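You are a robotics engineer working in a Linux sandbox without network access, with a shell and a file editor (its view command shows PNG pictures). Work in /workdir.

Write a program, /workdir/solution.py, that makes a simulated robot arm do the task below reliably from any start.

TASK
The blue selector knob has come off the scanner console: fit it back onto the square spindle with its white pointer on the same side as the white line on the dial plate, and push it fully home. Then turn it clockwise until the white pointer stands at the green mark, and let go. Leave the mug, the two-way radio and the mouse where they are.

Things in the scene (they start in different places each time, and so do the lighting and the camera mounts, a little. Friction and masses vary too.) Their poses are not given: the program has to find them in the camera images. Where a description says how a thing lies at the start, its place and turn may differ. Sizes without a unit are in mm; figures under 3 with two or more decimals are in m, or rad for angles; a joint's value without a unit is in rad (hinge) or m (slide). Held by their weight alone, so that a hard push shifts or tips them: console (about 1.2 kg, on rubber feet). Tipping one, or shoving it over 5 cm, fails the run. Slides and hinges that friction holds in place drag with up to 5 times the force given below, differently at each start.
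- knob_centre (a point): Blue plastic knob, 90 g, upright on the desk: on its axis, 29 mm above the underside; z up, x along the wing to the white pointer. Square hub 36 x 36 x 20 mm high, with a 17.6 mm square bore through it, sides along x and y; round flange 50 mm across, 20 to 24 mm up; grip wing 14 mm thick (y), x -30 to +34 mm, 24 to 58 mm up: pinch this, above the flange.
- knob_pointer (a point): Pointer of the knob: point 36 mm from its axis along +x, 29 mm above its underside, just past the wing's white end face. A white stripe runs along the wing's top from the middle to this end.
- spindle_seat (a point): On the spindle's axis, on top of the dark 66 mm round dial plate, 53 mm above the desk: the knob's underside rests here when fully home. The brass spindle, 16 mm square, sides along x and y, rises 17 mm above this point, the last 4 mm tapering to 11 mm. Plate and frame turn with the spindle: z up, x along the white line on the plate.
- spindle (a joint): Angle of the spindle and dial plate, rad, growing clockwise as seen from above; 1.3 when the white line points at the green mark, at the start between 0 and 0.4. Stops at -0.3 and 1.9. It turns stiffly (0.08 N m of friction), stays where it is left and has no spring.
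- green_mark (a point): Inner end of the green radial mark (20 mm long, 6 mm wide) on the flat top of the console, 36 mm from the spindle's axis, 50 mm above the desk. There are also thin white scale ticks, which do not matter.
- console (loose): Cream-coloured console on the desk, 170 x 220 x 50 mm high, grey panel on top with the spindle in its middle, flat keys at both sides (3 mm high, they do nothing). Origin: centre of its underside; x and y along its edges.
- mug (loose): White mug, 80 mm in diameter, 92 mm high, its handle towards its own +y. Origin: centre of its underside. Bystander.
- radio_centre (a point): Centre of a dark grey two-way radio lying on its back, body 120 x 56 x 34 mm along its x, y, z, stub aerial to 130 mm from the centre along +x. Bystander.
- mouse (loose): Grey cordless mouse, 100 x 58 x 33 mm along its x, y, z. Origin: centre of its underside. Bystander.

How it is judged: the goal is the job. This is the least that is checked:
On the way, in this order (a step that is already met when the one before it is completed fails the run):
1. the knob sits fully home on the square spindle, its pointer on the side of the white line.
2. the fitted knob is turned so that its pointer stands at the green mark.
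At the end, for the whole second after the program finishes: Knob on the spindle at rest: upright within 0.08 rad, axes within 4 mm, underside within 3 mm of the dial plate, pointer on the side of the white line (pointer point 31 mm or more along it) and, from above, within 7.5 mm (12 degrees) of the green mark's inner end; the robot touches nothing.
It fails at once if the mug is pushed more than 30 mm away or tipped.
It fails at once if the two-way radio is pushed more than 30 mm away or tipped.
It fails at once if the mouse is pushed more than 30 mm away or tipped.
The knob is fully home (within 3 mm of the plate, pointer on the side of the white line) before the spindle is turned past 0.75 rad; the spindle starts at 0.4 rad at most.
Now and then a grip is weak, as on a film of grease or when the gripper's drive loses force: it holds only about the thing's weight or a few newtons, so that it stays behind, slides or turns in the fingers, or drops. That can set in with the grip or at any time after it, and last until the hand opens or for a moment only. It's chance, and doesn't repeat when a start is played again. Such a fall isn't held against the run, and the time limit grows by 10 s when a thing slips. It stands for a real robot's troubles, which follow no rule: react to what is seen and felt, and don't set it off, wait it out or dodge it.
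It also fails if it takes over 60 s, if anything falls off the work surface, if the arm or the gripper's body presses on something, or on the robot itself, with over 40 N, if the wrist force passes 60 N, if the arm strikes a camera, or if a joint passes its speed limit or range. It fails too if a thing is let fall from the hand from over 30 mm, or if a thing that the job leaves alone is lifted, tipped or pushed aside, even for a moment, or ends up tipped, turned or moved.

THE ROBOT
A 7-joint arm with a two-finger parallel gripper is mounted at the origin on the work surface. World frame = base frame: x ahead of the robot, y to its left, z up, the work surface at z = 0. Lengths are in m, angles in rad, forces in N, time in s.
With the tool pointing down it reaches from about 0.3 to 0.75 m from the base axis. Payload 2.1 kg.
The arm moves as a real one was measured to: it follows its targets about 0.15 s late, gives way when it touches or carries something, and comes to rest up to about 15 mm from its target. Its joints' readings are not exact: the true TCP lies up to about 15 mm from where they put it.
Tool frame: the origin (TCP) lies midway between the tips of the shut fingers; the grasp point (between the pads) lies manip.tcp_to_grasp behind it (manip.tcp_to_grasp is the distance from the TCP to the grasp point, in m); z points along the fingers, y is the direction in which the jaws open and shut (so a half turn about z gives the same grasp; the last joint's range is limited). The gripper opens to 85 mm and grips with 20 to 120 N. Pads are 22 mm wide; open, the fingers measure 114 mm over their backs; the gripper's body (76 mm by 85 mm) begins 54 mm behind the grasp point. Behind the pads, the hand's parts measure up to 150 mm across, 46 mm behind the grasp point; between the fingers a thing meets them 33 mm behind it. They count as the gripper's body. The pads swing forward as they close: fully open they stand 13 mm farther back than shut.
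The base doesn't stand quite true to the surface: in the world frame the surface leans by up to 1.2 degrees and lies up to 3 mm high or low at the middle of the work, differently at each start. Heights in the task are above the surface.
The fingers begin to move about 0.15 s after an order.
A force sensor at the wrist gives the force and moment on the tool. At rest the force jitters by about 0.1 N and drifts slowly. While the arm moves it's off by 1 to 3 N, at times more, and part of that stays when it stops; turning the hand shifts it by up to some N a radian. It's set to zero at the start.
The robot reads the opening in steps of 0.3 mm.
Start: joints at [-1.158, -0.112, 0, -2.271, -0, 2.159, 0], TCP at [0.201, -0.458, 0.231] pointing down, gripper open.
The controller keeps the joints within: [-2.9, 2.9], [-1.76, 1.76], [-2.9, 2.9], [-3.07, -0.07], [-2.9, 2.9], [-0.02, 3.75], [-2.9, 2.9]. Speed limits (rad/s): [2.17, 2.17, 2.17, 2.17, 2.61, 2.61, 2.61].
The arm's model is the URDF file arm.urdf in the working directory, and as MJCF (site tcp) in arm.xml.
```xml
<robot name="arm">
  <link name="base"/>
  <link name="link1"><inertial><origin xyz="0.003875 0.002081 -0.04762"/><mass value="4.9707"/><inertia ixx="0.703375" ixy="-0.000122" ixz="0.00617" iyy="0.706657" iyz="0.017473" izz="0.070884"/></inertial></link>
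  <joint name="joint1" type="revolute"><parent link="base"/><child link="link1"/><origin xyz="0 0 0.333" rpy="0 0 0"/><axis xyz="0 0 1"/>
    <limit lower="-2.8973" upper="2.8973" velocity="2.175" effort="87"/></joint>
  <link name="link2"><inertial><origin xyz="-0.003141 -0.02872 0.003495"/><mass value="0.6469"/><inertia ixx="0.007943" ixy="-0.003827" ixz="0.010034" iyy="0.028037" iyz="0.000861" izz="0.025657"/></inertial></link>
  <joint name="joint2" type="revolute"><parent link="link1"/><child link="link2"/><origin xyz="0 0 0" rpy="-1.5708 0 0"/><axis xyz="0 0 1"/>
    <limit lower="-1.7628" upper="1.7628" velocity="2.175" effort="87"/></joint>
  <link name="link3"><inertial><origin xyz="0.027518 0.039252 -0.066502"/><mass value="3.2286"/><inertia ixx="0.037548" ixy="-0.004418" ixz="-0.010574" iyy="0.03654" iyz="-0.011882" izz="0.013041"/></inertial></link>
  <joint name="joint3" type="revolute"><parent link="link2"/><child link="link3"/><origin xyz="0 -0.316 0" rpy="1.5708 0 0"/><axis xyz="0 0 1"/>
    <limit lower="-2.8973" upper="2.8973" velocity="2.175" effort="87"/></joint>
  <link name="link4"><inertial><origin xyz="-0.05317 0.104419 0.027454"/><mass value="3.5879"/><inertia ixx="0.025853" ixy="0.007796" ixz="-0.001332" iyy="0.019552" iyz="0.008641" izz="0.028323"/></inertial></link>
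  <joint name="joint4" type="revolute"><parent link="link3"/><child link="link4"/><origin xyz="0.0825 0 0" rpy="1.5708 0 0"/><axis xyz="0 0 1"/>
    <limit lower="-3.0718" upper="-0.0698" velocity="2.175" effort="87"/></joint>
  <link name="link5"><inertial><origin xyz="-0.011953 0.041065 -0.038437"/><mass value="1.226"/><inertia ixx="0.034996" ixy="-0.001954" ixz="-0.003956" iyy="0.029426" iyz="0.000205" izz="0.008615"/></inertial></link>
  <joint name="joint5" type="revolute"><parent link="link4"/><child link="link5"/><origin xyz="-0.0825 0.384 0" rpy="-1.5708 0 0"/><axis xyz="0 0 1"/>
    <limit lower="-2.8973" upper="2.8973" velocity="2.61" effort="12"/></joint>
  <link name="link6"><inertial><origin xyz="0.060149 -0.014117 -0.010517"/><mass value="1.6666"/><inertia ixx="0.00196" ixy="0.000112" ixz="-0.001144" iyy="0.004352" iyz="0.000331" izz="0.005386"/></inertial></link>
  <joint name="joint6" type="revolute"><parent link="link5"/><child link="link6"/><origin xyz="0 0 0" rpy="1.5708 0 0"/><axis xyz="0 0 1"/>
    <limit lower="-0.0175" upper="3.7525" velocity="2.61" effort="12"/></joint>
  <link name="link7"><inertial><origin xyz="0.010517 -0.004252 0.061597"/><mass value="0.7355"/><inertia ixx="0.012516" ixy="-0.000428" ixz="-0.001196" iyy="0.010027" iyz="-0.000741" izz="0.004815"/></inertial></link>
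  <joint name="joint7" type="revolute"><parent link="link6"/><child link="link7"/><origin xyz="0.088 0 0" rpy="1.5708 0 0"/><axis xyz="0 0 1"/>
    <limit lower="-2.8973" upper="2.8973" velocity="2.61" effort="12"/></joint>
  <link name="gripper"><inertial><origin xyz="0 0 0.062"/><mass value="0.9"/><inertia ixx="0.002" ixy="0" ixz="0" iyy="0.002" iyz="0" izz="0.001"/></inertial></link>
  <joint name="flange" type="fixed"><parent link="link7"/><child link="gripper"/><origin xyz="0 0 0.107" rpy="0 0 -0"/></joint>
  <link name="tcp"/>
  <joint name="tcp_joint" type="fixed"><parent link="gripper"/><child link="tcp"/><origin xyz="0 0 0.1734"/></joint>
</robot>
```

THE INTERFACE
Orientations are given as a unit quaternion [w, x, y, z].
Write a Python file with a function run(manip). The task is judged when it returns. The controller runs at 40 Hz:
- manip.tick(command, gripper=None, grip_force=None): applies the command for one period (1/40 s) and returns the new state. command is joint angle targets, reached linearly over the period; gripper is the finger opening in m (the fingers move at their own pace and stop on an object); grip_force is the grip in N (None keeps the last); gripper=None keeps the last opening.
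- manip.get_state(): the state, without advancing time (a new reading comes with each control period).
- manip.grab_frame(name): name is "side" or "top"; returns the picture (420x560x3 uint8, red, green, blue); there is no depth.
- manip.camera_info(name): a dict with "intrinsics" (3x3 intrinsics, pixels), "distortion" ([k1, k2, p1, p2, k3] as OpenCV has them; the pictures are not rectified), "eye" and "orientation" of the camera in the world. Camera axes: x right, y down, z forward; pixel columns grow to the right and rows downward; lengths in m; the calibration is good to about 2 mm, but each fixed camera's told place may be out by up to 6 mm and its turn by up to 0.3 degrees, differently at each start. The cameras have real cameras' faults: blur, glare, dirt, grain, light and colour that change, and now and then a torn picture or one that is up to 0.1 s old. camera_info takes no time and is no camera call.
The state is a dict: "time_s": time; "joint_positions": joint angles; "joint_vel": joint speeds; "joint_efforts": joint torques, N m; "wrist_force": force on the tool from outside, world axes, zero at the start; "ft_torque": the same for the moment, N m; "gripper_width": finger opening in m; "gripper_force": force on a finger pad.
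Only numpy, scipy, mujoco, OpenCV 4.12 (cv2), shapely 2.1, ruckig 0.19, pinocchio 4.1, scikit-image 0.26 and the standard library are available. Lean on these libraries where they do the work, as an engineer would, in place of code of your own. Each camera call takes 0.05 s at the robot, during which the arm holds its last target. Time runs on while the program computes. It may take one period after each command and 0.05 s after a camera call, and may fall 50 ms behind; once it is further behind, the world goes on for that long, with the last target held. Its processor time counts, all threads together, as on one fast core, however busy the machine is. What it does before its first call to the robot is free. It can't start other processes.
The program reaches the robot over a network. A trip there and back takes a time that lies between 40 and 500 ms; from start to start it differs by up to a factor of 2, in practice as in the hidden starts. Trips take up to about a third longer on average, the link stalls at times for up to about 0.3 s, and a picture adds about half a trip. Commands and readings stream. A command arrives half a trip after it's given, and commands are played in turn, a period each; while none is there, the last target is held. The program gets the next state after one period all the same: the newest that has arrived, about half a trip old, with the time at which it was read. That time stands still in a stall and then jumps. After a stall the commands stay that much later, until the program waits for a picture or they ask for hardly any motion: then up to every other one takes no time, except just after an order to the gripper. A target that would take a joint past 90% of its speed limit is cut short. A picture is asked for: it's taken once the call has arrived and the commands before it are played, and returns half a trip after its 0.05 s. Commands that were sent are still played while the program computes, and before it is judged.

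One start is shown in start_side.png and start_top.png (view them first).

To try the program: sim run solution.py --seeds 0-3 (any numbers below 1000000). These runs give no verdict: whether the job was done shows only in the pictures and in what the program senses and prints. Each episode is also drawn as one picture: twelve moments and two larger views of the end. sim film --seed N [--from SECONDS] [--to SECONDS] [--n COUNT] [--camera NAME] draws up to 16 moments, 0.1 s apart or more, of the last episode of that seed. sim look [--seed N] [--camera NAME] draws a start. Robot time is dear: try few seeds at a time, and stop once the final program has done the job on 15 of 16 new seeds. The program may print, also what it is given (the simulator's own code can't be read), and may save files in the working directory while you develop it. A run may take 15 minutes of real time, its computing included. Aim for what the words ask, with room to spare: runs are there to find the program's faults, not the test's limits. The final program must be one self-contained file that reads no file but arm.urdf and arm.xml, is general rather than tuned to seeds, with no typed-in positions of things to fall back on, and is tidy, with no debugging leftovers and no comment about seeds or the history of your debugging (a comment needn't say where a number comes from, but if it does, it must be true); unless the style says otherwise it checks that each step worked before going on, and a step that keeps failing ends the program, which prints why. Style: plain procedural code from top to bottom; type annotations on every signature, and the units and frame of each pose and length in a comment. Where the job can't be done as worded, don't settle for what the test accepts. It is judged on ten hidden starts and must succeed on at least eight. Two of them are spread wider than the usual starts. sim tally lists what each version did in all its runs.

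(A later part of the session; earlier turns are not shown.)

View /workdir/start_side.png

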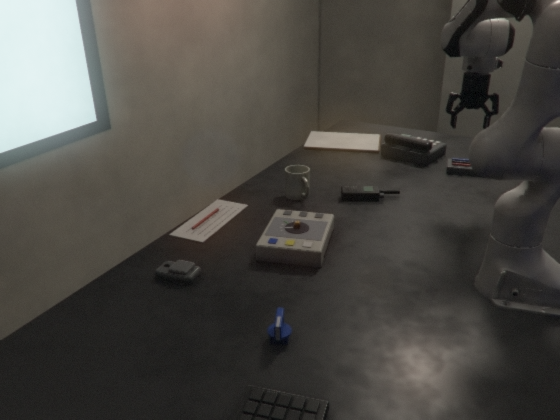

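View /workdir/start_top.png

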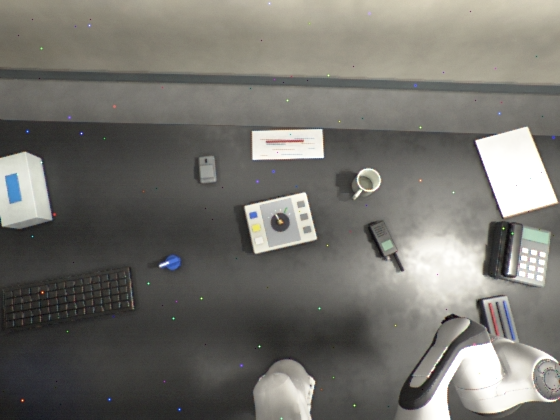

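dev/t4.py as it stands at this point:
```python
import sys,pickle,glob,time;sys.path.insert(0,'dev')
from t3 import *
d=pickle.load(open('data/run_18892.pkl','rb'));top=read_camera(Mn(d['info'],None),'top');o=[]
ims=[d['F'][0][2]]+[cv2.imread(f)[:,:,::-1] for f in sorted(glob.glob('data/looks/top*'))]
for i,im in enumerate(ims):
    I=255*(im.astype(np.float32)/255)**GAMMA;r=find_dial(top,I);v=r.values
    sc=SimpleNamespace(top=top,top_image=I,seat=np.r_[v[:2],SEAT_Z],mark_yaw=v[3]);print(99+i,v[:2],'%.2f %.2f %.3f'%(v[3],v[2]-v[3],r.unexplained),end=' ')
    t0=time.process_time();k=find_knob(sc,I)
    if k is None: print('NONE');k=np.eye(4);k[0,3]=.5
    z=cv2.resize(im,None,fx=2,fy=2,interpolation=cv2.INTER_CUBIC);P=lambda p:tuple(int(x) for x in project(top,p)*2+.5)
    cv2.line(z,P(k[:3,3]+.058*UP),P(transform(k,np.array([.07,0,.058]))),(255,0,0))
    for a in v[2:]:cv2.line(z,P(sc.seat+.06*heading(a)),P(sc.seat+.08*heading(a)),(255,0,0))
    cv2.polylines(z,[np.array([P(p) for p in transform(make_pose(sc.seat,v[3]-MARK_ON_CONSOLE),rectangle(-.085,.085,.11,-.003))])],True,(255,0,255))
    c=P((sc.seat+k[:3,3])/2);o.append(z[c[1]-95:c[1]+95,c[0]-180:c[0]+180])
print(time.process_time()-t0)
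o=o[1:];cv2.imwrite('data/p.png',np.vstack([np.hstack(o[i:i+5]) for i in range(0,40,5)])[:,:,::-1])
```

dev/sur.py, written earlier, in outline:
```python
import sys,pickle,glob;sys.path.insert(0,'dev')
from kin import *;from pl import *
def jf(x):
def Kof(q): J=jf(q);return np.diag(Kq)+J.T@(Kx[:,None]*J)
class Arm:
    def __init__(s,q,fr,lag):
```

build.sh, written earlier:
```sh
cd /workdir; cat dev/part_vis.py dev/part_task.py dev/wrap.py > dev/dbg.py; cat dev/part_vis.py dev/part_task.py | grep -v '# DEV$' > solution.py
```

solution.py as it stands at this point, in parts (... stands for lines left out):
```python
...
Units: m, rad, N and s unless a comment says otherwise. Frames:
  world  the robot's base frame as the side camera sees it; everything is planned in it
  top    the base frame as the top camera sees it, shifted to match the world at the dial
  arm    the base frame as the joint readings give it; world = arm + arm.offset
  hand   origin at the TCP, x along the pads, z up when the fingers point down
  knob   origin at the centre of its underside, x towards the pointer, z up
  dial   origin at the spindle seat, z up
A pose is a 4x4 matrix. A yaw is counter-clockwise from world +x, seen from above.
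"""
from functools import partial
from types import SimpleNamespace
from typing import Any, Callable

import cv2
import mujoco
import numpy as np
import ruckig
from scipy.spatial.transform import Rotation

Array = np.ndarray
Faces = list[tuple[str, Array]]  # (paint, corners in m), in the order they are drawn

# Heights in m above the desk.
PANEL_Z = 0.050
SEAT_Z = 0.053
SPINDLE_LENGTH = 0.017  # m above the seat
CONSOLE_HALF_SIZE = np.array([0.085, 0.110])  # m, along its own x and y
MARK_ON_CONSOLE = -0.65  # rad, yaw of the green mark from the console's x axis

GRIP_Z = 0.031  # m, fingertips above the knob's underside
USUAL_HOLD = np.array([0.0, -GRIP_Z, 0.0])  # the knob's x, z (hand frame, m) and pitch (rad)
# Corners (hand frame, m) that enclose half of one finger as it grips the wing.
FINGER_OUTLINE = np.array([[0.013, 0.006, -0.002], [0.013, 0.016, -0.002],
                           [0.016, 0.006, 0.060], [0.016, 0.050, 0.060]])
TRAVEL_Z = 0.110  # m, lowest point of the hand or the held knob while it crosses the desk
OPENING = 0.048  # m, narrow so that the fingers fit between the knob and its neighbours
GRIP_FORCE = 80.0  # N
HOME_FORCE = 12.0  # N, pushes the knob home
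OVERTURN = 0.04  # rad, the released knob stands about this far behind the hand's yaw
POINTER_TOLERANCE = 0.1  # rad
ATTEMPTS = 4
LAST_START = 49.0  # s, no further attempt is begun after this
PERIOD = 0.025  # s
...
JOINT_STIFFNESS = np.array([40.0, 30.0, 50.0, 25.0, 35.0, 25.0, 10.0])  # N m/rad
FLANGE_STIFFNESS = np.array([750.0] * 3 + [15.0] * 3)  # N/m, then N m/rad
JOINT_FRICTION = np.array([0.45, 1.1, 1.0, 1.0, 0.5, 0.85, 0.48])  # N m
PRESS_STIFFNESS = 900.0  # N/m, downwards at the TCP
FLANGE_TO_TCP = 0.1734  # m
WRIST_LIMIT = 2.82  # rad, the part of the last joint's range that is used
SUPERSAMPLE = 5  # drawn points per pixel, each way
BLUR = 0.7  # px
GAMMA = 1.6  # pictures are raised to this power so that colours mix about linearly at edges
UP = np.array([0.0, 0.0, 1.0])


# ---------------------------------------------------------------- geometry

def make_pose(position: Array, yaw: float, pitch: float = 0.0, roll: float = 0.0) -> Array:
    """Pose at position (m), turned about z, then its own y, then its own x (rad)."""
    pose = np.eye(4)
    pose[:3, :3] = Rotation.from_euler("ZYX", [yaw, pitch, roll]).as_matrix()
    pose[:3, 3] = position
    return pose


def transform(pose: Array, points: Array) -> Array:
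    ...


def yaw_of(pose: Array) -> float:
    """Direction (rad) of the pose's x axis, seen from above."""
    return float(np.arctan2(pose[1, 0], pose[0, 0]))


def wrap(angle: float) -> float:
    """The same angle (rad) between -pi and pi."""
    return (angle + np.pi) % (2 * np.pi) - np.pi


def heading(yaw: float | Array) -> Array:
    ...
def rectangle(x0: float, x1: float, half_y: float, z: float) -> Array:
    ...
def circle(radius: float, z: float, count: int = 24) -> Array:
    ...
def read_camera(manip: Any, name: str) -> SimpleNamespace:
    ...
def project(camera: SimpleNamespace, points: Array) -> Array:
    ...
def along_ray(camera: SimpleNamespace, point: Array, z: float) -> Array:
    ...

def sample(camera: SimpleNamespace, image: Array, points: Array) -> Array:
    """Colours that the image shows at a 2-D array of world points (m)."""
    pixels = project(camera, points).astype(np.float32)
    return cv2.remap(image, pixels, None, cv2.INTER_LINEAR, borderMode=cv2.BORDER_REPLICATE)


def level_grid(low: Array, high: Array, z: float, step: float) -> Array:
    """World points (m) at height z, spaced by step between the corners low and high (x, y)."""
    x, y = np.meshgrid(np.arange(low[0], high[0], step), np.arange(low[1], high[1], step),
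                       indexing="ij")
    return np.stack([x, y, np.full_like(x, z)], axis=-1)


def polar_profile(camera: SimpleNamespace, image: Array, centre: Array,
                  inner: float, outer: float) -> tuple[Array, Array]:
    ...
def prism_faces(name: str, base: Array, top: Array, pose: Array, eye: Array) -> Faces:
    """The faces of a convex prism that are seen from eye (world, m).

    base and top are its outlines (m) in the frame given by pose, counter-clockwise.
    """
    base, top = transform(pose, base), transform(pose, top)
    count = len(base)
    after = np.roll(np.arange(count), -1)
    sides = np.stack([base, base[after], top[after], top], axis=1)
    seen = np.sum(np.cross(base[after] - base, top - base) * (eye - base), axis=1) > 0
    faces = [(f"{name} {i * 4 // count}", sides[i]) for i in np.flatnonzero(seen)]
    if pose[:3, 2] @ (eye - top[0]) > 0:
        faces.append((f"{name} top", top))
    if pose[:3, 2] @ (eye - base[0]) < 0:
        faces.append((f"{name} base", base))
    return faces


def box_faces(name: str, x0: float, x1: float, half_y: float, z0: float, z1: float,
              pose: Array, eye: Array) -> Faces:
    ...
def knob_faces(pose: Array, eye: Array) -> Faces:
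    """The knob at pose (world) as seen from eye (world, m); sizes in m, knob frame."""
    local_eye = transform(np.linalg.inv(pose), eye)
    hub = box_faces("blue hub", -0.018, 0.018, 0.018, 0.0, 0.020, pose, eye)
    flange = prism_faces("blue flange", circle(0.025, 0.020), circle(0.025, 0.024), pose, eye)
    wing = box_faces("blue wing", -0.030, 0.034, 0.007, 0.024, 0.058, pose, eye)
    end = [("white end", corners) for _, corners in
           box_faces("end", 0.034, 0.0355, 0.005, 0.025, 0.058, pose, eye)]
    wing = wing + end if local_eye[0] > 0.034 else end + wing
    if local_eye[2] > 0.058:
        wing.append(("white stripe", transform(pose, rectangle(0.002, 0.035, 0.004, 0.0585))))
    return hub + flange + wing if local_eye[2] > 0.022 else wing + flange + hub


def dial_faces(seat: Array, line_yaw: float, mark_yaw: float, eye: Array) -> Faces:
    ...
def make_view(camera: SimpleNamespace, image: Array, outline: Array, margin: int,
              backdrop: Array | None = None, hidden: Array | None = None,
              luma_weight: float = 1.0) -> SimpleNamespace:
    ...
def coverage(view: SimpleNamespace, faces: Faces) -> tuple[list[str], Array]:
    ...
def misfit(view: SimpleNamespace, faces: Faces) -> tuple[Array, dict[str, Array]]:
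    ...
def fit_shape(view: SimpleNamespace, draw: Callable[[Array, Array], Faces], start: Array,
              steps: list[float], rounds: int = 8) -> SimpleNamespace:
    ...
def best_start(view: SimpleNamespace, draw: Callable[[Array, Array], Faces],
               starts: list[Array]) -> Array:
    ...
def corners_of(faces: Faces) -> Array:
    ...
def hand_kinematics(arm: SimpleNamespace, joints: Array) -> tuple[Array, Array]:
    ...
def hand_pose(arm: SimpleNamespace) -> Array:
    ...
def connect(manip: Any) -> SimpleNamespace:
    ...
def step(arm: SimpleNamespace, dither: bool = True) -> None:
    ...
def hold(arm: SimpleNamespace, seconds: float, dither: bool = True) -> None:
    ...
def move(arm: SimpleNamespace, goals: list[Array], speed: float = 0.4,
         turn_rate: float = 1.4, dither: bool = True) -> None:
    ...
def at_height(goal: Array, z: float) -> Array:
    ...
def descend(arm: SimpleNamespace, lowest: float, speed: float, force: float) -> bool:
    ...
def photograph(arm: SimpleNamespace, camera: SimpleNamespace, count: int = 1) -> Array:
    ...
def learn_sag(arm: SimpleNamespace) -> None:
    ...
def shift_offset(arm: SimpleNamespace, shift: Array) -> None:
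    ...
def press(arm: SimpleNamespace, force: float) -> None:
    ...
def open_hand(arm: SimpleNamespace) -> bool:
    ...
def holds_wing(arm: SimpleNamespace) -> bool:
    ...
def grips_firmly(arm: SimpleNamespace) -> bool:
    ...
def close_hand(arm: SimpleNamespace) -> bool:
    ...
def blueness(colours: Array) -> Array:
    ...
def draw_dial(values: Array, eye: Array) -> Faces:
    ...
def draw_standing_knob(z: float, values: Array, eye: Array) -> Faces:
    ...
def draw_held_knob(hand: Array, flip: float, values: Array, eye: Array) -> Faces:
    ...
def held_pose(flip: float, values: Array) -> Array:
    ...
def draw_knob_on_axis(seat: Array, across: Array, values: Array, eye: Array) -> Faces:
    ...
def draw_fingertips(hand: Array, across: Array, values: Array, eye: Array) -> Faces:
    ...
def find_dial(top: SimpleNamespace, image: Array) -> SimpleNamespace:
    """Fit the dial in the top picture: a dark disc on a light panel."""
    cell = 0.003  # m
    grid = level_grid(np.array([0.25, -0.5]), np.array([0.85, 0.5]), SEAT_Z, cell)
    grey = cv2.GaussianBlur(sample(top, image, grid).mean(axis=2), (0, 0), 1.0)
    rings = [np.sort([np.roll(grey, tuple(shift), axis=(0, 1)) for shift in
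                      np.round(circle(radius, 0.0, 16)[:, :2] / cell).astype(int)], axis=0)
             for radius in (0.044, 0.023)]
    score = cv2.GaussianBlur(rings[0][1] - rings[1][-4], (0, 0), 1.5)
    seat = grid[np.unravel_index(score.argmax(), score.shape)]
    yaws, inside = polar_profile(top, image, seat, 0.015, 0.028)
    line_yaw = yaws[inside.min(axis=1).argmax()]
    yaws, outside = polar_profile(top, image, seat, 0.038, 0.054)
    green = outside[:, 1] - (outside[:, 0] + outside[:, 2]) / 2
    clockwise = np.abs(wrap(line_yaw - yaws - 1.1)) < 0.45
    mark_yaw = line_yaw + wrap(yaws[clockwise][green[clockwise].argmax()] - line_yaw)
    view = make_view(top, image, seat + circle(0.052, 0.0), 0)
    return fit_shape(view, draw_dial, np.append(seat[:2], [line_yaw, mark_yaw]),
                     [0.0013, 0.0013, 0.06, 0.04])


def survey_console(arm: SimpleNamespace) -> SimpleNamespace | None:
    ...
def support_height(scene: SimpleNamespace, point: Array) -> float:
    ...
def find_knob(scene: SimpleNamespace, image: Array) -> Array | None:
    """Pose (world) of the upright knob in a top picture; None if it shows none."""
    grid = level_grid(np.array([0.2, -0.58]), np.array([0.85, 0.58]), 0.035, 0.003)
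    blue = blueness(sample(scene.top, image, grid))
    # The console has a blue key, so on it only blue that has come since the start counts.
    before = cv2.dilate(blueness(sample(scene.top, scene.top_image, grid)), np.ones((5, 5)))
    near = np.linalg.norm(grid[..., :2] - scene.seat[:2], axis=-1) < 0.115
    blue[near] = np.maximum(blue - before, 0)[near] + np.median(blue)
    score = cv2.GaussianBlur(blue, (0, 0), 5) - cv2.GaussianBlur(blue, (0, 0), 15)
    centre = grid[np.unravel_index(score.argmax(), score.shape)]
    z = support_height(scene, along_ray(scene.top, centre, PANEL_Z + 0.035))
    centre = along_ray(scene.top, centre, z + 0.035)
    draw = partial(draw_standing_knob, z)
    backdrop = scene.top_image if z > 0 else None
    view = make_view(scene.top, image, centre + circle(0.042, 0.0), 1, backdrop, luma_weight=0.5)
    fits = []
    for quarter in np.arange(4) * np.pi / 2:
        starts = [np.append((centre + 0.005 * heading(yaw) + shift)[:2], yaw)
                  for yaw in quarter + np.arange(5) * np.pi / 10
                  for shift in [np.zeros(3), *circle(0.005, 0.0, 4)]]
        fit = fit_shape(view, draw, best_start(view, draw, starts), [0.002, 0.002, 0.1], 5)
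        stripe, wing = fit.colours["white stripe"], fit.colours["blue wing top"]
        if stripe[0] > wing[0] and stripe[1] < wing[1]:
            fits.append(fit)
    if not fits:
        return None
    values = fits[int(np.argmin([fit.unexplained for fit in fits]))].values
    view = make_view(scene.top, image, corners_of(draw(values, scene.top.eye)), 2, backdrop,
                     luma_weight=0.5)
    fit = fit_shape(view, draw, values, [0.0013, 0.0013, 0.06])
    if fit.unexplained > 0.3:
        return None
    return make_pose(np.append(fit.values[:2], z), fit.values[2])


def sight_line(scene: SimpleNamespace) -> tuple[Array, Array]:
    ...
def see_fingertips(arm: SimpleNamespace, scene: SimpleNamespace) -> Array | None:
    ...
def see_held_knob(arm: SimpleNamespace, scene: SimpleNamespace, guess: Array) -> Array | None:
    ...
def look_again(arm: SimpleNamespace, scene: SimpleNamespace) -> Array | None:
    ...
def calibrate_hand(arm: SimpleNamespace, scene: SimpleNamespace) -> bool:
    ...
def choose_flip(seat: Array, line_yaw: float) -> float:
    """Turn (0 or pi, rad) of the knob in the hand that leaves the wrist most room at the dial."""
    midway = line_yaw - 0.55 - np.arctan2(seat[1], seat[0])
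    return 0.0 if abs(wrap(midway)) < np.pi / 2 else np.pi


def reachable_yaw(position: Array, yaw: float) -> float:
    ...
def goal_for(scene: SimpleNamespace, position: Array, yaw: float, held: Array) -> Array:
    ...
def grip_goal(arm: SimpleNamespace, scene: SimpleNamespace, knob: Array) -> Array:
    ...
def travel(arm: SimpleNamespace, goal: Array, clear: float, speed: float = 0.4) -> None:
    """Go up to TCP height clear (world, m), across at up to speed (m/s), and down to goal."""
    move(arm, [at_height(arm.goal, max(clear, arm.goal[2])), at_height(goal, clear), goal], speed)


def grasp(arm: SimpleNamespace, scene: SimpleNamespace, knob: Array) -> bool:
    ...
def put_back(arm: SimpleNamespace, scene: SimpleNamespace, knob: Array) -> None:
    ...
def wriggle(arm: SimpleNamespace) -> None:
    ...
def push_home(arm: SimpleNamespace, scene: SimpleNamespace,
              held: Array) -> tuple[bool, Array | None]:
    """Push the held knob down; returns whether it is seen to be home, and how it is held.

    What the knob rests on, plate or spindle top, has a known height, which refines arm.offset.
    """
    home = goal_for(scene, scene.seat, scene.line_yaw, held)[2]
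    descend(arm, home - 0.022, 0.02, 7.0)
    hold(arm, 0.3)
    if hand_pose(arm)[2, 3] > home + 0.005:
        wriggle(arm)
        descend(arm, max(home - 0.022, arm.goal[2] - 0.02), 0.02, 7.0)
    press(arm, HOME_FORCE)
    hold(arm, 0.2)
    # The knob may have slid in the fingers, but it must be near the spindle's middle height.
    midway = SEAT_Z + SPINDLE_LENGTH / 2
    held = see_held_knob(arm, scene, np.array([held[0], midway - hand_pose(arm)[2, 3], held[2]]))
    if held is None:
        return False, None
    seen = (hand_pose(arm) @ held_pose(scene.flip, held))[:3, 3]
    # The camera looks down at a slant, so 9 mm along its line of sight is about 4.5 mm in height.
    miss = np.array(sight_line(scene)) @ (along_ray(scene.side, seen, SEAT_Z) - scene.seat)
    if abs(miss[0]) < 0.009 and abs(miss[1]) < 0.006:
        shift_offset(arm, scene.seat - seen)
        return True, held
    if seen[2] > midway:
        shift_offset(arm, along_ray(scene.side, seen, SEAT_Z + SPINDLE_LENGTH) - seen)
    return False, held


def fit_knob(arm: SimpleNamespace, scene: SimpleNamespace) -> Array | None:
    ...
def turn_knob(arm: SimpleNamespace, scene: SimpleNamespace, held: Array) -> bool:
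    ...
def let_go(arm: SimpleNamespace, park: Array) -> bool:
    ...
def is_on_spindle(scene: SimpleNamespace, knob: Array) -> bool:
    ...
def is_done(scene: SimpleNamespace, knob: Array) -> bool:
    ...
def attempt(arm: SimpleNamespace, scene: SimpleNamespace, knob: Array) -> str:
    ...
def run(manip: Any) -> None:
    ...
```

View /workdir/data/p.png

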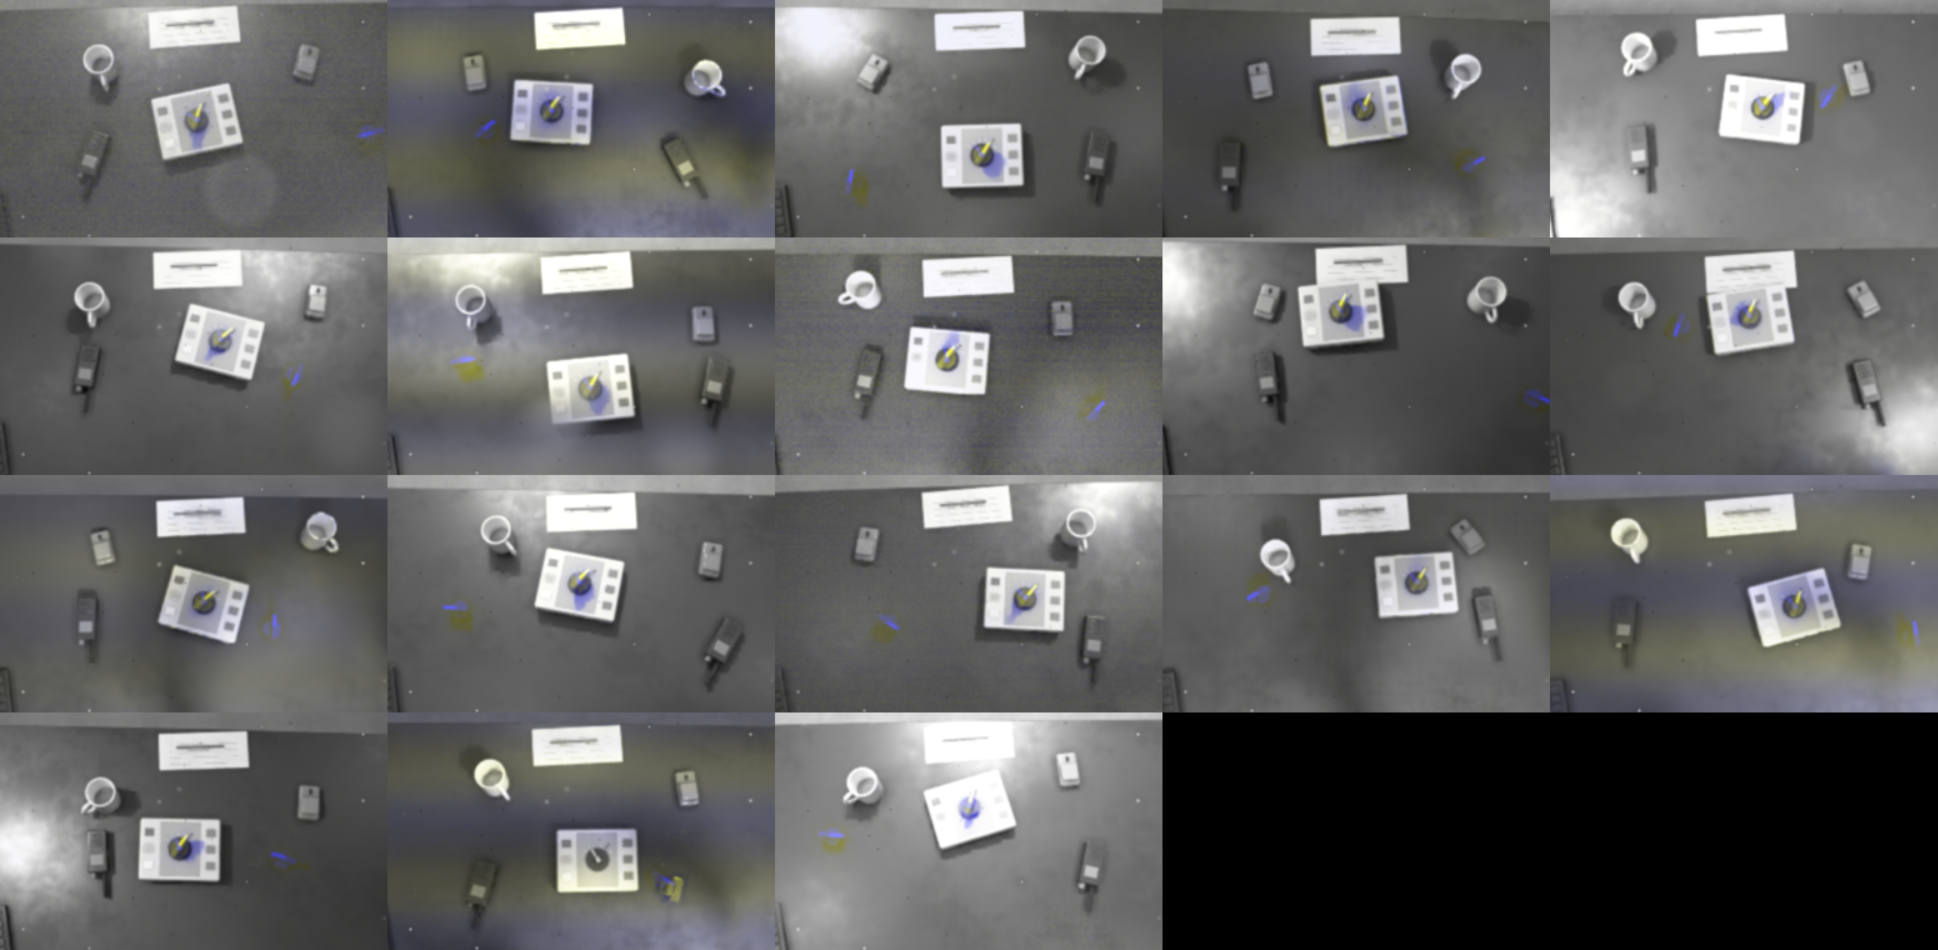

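```bash
cd /workdir; python3 - <<'E'
def R(a,b):
    global s
    assert s.count(a)==1,(a,s.count(a));s=s.replace(a,b)
s=open('dev/part_vis.py').read()
R('''pitch: float = 0.0, roll: float = 0.0) -> Array:
    """Pose at position (m), turned about z, then its own y, then its own x (rad)."""''','''pitch: float = 0.0) -> Array:
    """Pose at position (m), turned by yaw about z, then by pitch about its own y (rad)."""''')
R('from_euler("ZYX", [yaw, pitch, roll])','from_euler("ZY", [yaw, pitch])')
R("def wrap(angle: float) -> float:","def wrap(angle: float | Array) -> float | Array:")
R('''z: float, step: float) -> Array:
    """World points (m) at height z, spaced by step between the corners low and high (x, y)."""
    x, y = np.meshgrid(np.arange(low[0], high[0], step), np.arange(low[1], high[1], step),''','''z: float, cell: float) -> Array:
    """World points at height z, cell apart, between the corners low and high (x, y); all in m."""
    x, y = np.meshgrid(np.arange(low[0], high[0], cell), np.arange(low[1], high[1], cell),''')
R('''    if pose[:3, 2] @ (eye - top[0]) > 0:
        faces.append((f"{name} top", top))
    if pose[:3, 2] @ (eye - base[0]) < 0:
        faces.append((f"{name} base", base))
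    return faces
''','''    return faces + [(f"{name} top", top)]
''')
R("that are seen from eye (world, m).\n","that are seen from eye (world, m), which is above it.\n")
R('''    local_eye = transform(np.linalg.inv(pose), eye)
''','')
R('''    wing = wing + end if local_eye[0] > 0.034 else end + wing
    if local_eye[2] > 0.058:
        wing.append(("white stripe", transform(pose, rectangle(0.002, 0.035, 0.004, 0.0585))))
    return hub + flange + wing if local_eye[2] > 0.022 else wing + flange + hub
''','''    end_in_front = transform(np.linalg.inv(pose), eye)[0] > 0.034
    stripe = [("white stripe", transform(pose, rectangle(0.002, 0.035, 0.004, 0.0585)))]
    return hub + flange + (wing + end if end_in_front else end + wing) + stripe
''')
R('''# Heights in m above the desk.
PANEL_Z = 0.050
SEAT_Z = 0.053
''','''PANEL_Z = 0.050  # m above the desk
SEAT_Z = 0.053  # m above the desk
''')
R('''
GRIP_Z =''','''SEARCHED = np.array([[0.22, -0.62], [0.85, 0.62]])  # m, world x, y: corners of the area searched

GRIP_Z =''')
R("A pose is a 4x4 matrix.","""A length that is not a place, such as a size, a margin or a tolerance, is in m in any frame.
A pose is a 4x4 matrix.""") if False else None
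open('dev/part_vis.py','w').write(s)
s=open('dev/part_task.py').read()
R("level_grid(np.array([0.25, -0.5]), np.array([0.85, 0.5]), SEAT_Z, cell)","level_grid(*SEARCHED, SEAT_Z, cell)")
R("level_grid(np.array([0.2, -0.58]), np.array([0.85, 0.58]), 0.035, 0.003)","level_grid(*SEARCHED, 0.035, 0.003)  # m, at the knob's middle height on the desk")
R('''    move(arm, [at_height(arm.goal, max(clear, arm.goal[2])), at_height(goal, clear), goal], speed)''','''    goals = [at_height(arm.goal, max(clear, arm.goal[2])), at_height(goal, clear), goal]
    halfway = (goals[0] + goals[1]) / 2
    radius = np.linalg.norm(halfway[:2])  # m from the base axis
    if radius < 0.38 and np.linalg.norm(goal[:2] - arm.goal[:2]) > 0.3:
        halfway[:2] *= 0.44 / radius  # keeps the hand away from the arm's own base
        goals.insert(1, halfway)
    move(arm, goals, speed)''')
R("np.arctan2(seat[1], seat[0])\n    return 0.0","np.arctan2(seat[1], seat[0])  # rad, half way through the turn\n    return 0.0")
R('''    """Fit the dial in the top picture: a dark disc on a light panel."""''','''    """Fit the dial, a dark disc on a light panel, in the top picture (top frame, m and rad)."""''')
R('''    clockwise = np.abs(wrap(line_yaw - yaws - 1.1)) < 0.45''','''    clockwise = np.abs(wrap(line_yaw - yaws - 1.1)) < 0.45  # the turn to make is 0.9 to 1.3 rad''')
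R('''    if hand_pose(arm)[2, 3] > home + 0.005:''','''    if hand_pose(arm)[2, 3] > home + 0.005:  # stopped on top of the spindle''')
R("scene.line_yaw, held)[2]\n","scene.line_yaw, held)[2]  # m, world height of the TCP\n")
R('''(world), upright in''','') if False else None
R('''    """Push the held knob down; returns whether it is seen to be home, and how it is held.

''','''    """Push the held knob down; returns whether it is seen to be home, and how it is held.

    held is the knob's x, z (hand frame, m) and pitch (rad), here and in the other steps.
''')
open('dev/part_task.py','w').write(s)
E
sh dev/build.sh; awk 'length>100' solution.py; grep -n "DEV\|dev_\|lambda" solution.py; python3 dev/t4.py | awk '{print $1,$2,$3,$4,$5,$6,$7}' | awk '$6>0.2||/NONE/'; sim run solution.py --seeds 1000-1007 | grep -v drawn
```

```text
99 [ 0.5979 -0.0349] -0.79 1.31 0.038
100 [ 0.6425 -0.0785] -0.91 0.92 0.025
101 [ 0.5782 -0.0248] -0.61 1.14 0.032
103 [ 0.4751 -0.0016] -0.45 1.01 0.048
106 [ 0.5397 -0.0927] -0.66 0.94 0.058
109 [ 0.6668 -0.0011] -0.80 1.03 0.061
110 [ 0.5682 -0.0898] -0.67 1.16 0.032
113 [ 0.5967 -0.1475] -0.62 1.14 0.063
117 [ 0.6645 -0.0801] -0.75 1.06 0.052
118 [ 0.669 -0.0185] -0.79 1.11 0.045
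119 [ 0.5371 -0.0613] -0.86 0.98 0.049
125 [0.6637 0.057 ] -0.83 1.28 0.062
127 [ 0.4825 -0.1179] -0.42 1.14 0.053
129 [ 0.5335 -0.1195] -0.41 1.06 0.252
133 [0.5003 0.037 ] -0.61 1.11 0.061
136 [ 0.6335 -0.0415] -0.72 0.96 0.025
137 [ 0.6255 -0.0648] -0.55 1.08 0.060
138 [ 0.6783 -0.0319] -0.38 0.96 0.050
seed 1000: ran (29.07 s, 1.54 s of it while the program computed)
  peaks (forces smoothed over 0.04 s; joint_speed as a share of its limit): {'wrist_N': 11.5, 'joint_speed': 0.54}
  printed:
    Done: the knob is home, its pointer 0.6 degrees from the mark.
seed 1001: ran (28.94 s, 1.51 s of it while the program computed)
  peaks (forces smoothed over 0.04 s; joint_speed as a share of its limit): {'wrist_N': 15.46, 'joint_speed': 0.54}
  printed:
    Done: the knob is home, its pointer 0.1 degrees from the mark.
seed 1002: ran (30.23 s, 1.57 s of it while the program computed)
  peaks (forces smoothed over 0.04 s; joint_speed as a share of its limit): {'wrist_N': 16.02, 'joint_speed': 0.66}
  printed:
    Done: the knob is home, its pointer 1.1 degrees from the mark.
seed 1003: ran (28.64 s, 1.67 s of it while the program computed)
  peaks (forces smoothed over 0.04 s; joint_speed as a share of its limit): {'wrist_N': 15.28, 'joint_speed': 0.75}
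  printed:
    Done: the knob is home, its pointer 0.4 degrees from the mark.
seed 1004: ran (29.75 s, 1.53 s of it while the program computed)
  peaks (forces smoothed over 0.04 s; joint_speed as a share of its limit): {'wrist_N': 14.19, 'joint_speed': 0.64}
  printed:
    Done: the knob is home, its pointer 0.7 degrees from the mark.
seed 1005: ran (29.91 s, 1.55 s of it while the program computed)
  peaks (forces smoothed over 0.04 s; joint_speed as a share of its limit): {'wrist_N': 14.44, 'joint_speed': 0.51}
  printed:
    Done: the knob is home, its pointer 0.9 degrees from the mark.
seed 1006: ran (28.81 s, 1.44 s of it while the program computed)
  peaks (forces smoothed over 0.04 s; joint_speed as a share of its limit): {'wrist_N': 13.51, 'joint_speed': 0.85}
  printed:
    Done: the knob is home, its pointer 1.7 degrees from the mark.
seed 1007: ran (29.81 s, 1.43 s of it while the program computed)
  peaks (forces smoothed over 0.04 s; joint_speed as a share of its limit): {'wrist_N': 15.17, 'joint_speed': 0.63}
  printed:
    Done: the knob is home, its pointer 1.9 degrees from the mark.
8 run
```

```bash
cd /workdir; cat > dev/t10.py <<'E'
import sys;sys.path.insert(0,'dev');sys.path.insert(0,'.')
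import sur,numpy as np,solution as S
from types import SimpleNamespace as N
np.set_printoptions(precision=2,suppress=True,linewidth=160)
class Mn:
    def __init__(s):
        q=np.array([-1.158,-0.112,0,-2.271,0,2.159,0]);s.a=sur.Arm(q,sur.FR,1);s.Q=[q]
    def get_state(s):return dict(joint_positions=s.Q[-1],gripper_width=.08,wrist_force=np.zeros(3),time_s=0)
    def tick(s,q,*a): s.Q.append(s.a.tick(q));return s.get_state()
rng=np.random.default_rng(0);lim=np.array([2.17]*4+[2.61]*3);W=[]
for i in range(40):
    m=Mn();arm=S.connect(m);park=arm.goal.copy();seat=np.array([rng.uniform(.43,.72),rng.uniform(-.17,.17),.053]);ly=rng.uniform(-.1,1)
    sc=N(seat=seat,flip=0.,gap=np.zeros(3));k=S.make_pose(np.array([rng.uniform(.32,.6),rng.choice([-1,1])*rng.uniform(.22,.48),0]),rng.uniform(-3.2,3.2))
    g=np.r_[seat-[.05,.02,0],ly,0];ix=[0]
    S.move(arm,[S.at_height(g,.125),S.at_height(g,.078)]);ix.append(len(m.Q))
    kg=S.grip_goal(arm,sc,k);S.travel(arm,S.at_height(kg,.072),.11);ix.append(len(m.Q))
    S.move(arm,[S.at_height(kg,.141)]);S.travel(arm,S.goal_for(sc,seat+[0,0,.04],ly,S.USUAL_HOLD),.141,.3);ix.append(len(m.Q))
    S.move(arm,[S.goal_for(sc,seat,ly-1.2,S.USUAL_HOLD)]);S.move(arm,[S.at_height(arm.goal,.16),park]);ix.append(len(m.Q))
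    S.travel(arm,S.at_height(kg,.072),.11);ix.append(len(m.Q))
    Q=np.array(m.Q);v=np.abs(np.diff(Q,axis=0))*40/lim;W.append([v[a:b].max(0) for a,b in zip(ix,ix[1:])]+[Q.min(0),Q.max(0),np.r_[np.diff(ix)/40,0,0]])
W=np.array(W);print(W[:,:5].max(0));print(W[:,5].min(0),W[:,6].max(0),W[:,7].mean(0))
E
python3 dev/t10.py
```

```text
[[0.58 0.45 0.05 0.57 0.04 0.18 0.36]
 [0.49 0.37 0.04 0.54 0.03 0.17 0.82]
 [0.36 0.32 0.04 0.5  0.03 0.21 0.75]
 [0.55 0.54 0.06 0.73 0.03 0.24 0.54]
 [0.55 0.45 0.06 0.63 0.04 0.26 0.73]]
[-1.16 -0.5  -0.02 -2.84 -0.01  2.   -2.82] [ 0.89  0.79  0.02 -1.31  0.01  2.66  2.82] [2.34 2.84 3.21 3.77 3.1  0.   0.  ]
```

```bash
cd /workdir; sim run solution.py --seeds 1008-1015 | grep -v drawn; sim tally; python3 - <<'E'
import cv2,glob,numpy as np
o=[]
for s in range(1000,1016):
    im=cv2.imread(sorted(glob.glob('/workdir/pics/film_*_%d.png'%s))[-1])[675:]
    t=im[130:320,170:440];sd=im[160:310,790:1000];o.append(np.hstack([t,cv2.resize(sd,(210,190))]))
cv2.imwrite('/workdir/data/p.png',np.vstack([np.hstack(o[i:i+4]) for i in range(0,16,4)]))
E
```

View /workdir/data/p.png

```text
seed 1008: ran (29.64 s, 1.57 s of it while the program computed)
  peaks (forces smoothed over 0.04 s; joint_speed as a share of its limit): {'wrist_N': 13.91, 'joint_speed': 0.61}
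  printed:
    Done: the knob is home, its pointer 0.1 degrees from the mark.
seed 1009: ran (27.62 s, 1.58 s of it while the program computed)
  peaks (forces smoothed over 0.04 s; joint_speed as a share of its limit): {'wrist_N': 19.09, 'joint_speed': 0.57}
  printed:
    Done: the knob is home, its pointer 2.0 degrees from the mark.
seed 1010: ran (32.42 s, 1.51 s of it while the program computed)
  peaks (forces smoothed over 0.04 s; joint_speed as a share of its limit): {'wrist_N': 14.24, 'joint_speed': 0.54}
  printed:
    Done: the knob is home, its pointer 0.5 degrees from the mark.
seed 1011: ran (28.72 s, 1.66 s of it while the program computed)
  peaks (forces smoothed over 0.04 s; joint_speed as a share of its limit): {'wrist_N': 16.71, 'joint_speed': 0.5}
  printed:
    Done: the knob is home, its pointer 0.5 degrees from the mark.
seed 1012: ran (26.87 s, 1.71 s of it while the program computed)
  peaks (forces smoothed over 0.04 s; joint_speed as a share of its limit): {'wrist_N': 16.26, 'joint_speed': 0.52}
  printed:
    Done: the knob is home, its pointer 0.8 degrees from the mark.
seed 1013: ran (27.74 s, 1.48 s of it while the program computed)
  peaks (forces smoothed over 0.04 s; joint_speed as a share of its limit): {'wrist_N': 15.29, 'joint_speed': 0.52}
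  printed:
    Done: the knob is home, its pointer 0.4 degrees from the mark.
seed 1014: ran (28.03 s, 1.61 s of it while the program computed)
  peaks (forces smoothed over 0.04 s; joint_speed as a share of its limit): {'wrist_N': 14.78, 'joint_speed': 0.54}
  printed:
    Done: the knob is home, its pointer 2.9 degrees from the mark.
seed 1015: ran (31.22 s, 1.54 s of it while the program computed)
  peaks (forces smoothed over 0.04 s; joint_speed as a share of its limit): {'wrist_N': 12.81, 'joint_speed': 0.54}
  printed:
    Done: the knob is home, its pointer 0.9 degrees from the mark.
8 run
version 1, dev/cap.py: 4 runs, on seeds 0-3; peak wrist force 0 N, highest fall 0 mm, largest shift of a thing to be left alone 0 mm
version 2, dev/exp.py: 1 runs, on seeds 1; peak wrist force 21 N, highest fall 0 mm, largest shift of a thing to be left alone 0 mm
version 3, dev/dbg.py: 3 runs, on seeds 0-2; peak wrist force 15 N, highest fall 0 mm, largest shift of a thing to be left alone 0 mm
version 4, dev/dbg.py: 6 runs, on seeds 3-8; peak wrist force 18 N, highest fall 0 mm, largest shift of a thing to be left alone 0 mm
version 5, dev/dbg.py: 8 runs, on seeds 5,113-115,124,126,128-129; peak wrist force 15 N, highest fall 0 mm, largest shift of a thing to be left alone 0 mm
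version 6, dev/drop.py: 3 runs, on seeds 20-22; peak wrist force 16 N, highest fall 81 mm, largest shift of a thing to be left alone 0 mm
version 7, dev/misc.py: 1 runs, on seeds 23; peak wrist force 14 N, highest fall 0 mm, largest shift of a thing to be left alone 0 mm
version 8, dev/miss.py: 2 runs, on seeds 24-25; peak wrist force 15 N, highest fall 0 mm, largest shift of a thing to be left alone 0 mm
version 9, dev/miss.py: 2 runs, on seeds 24-25; peak wrist force 17 N, highest fall 0 mm, largest shift of a thing to be left alone 0 mm
version 10, solution.py as it stands: 16 runs, on seeds 1000-1015; peak wrist force 19 N, highest fall 0 mm, largest shift of a thing to be left alone 0 mm
```

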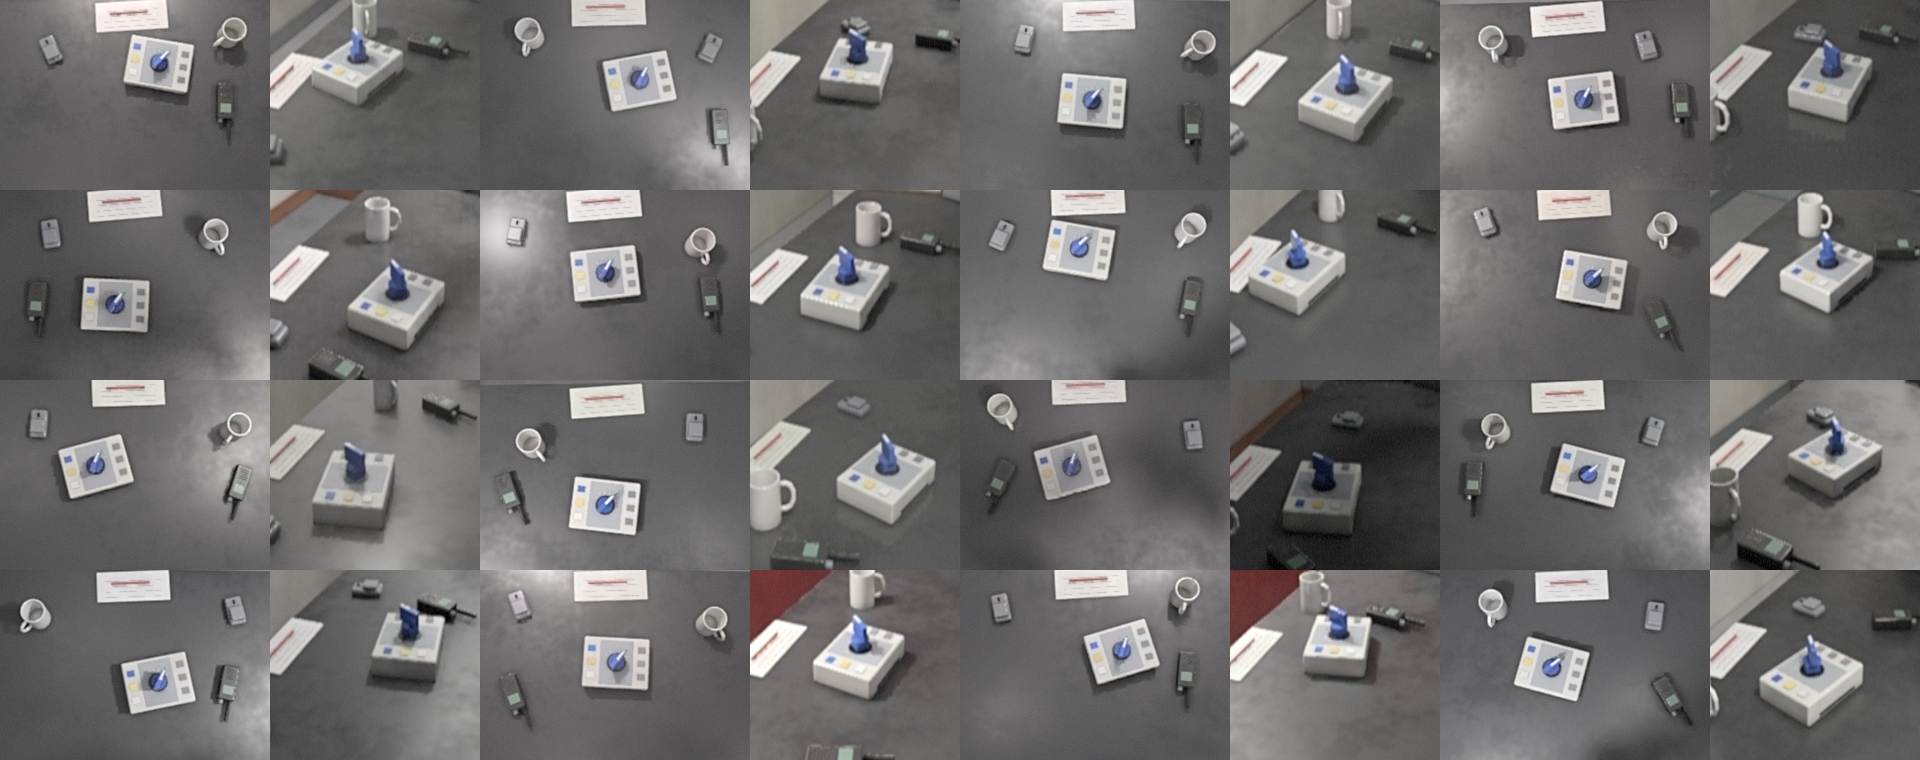

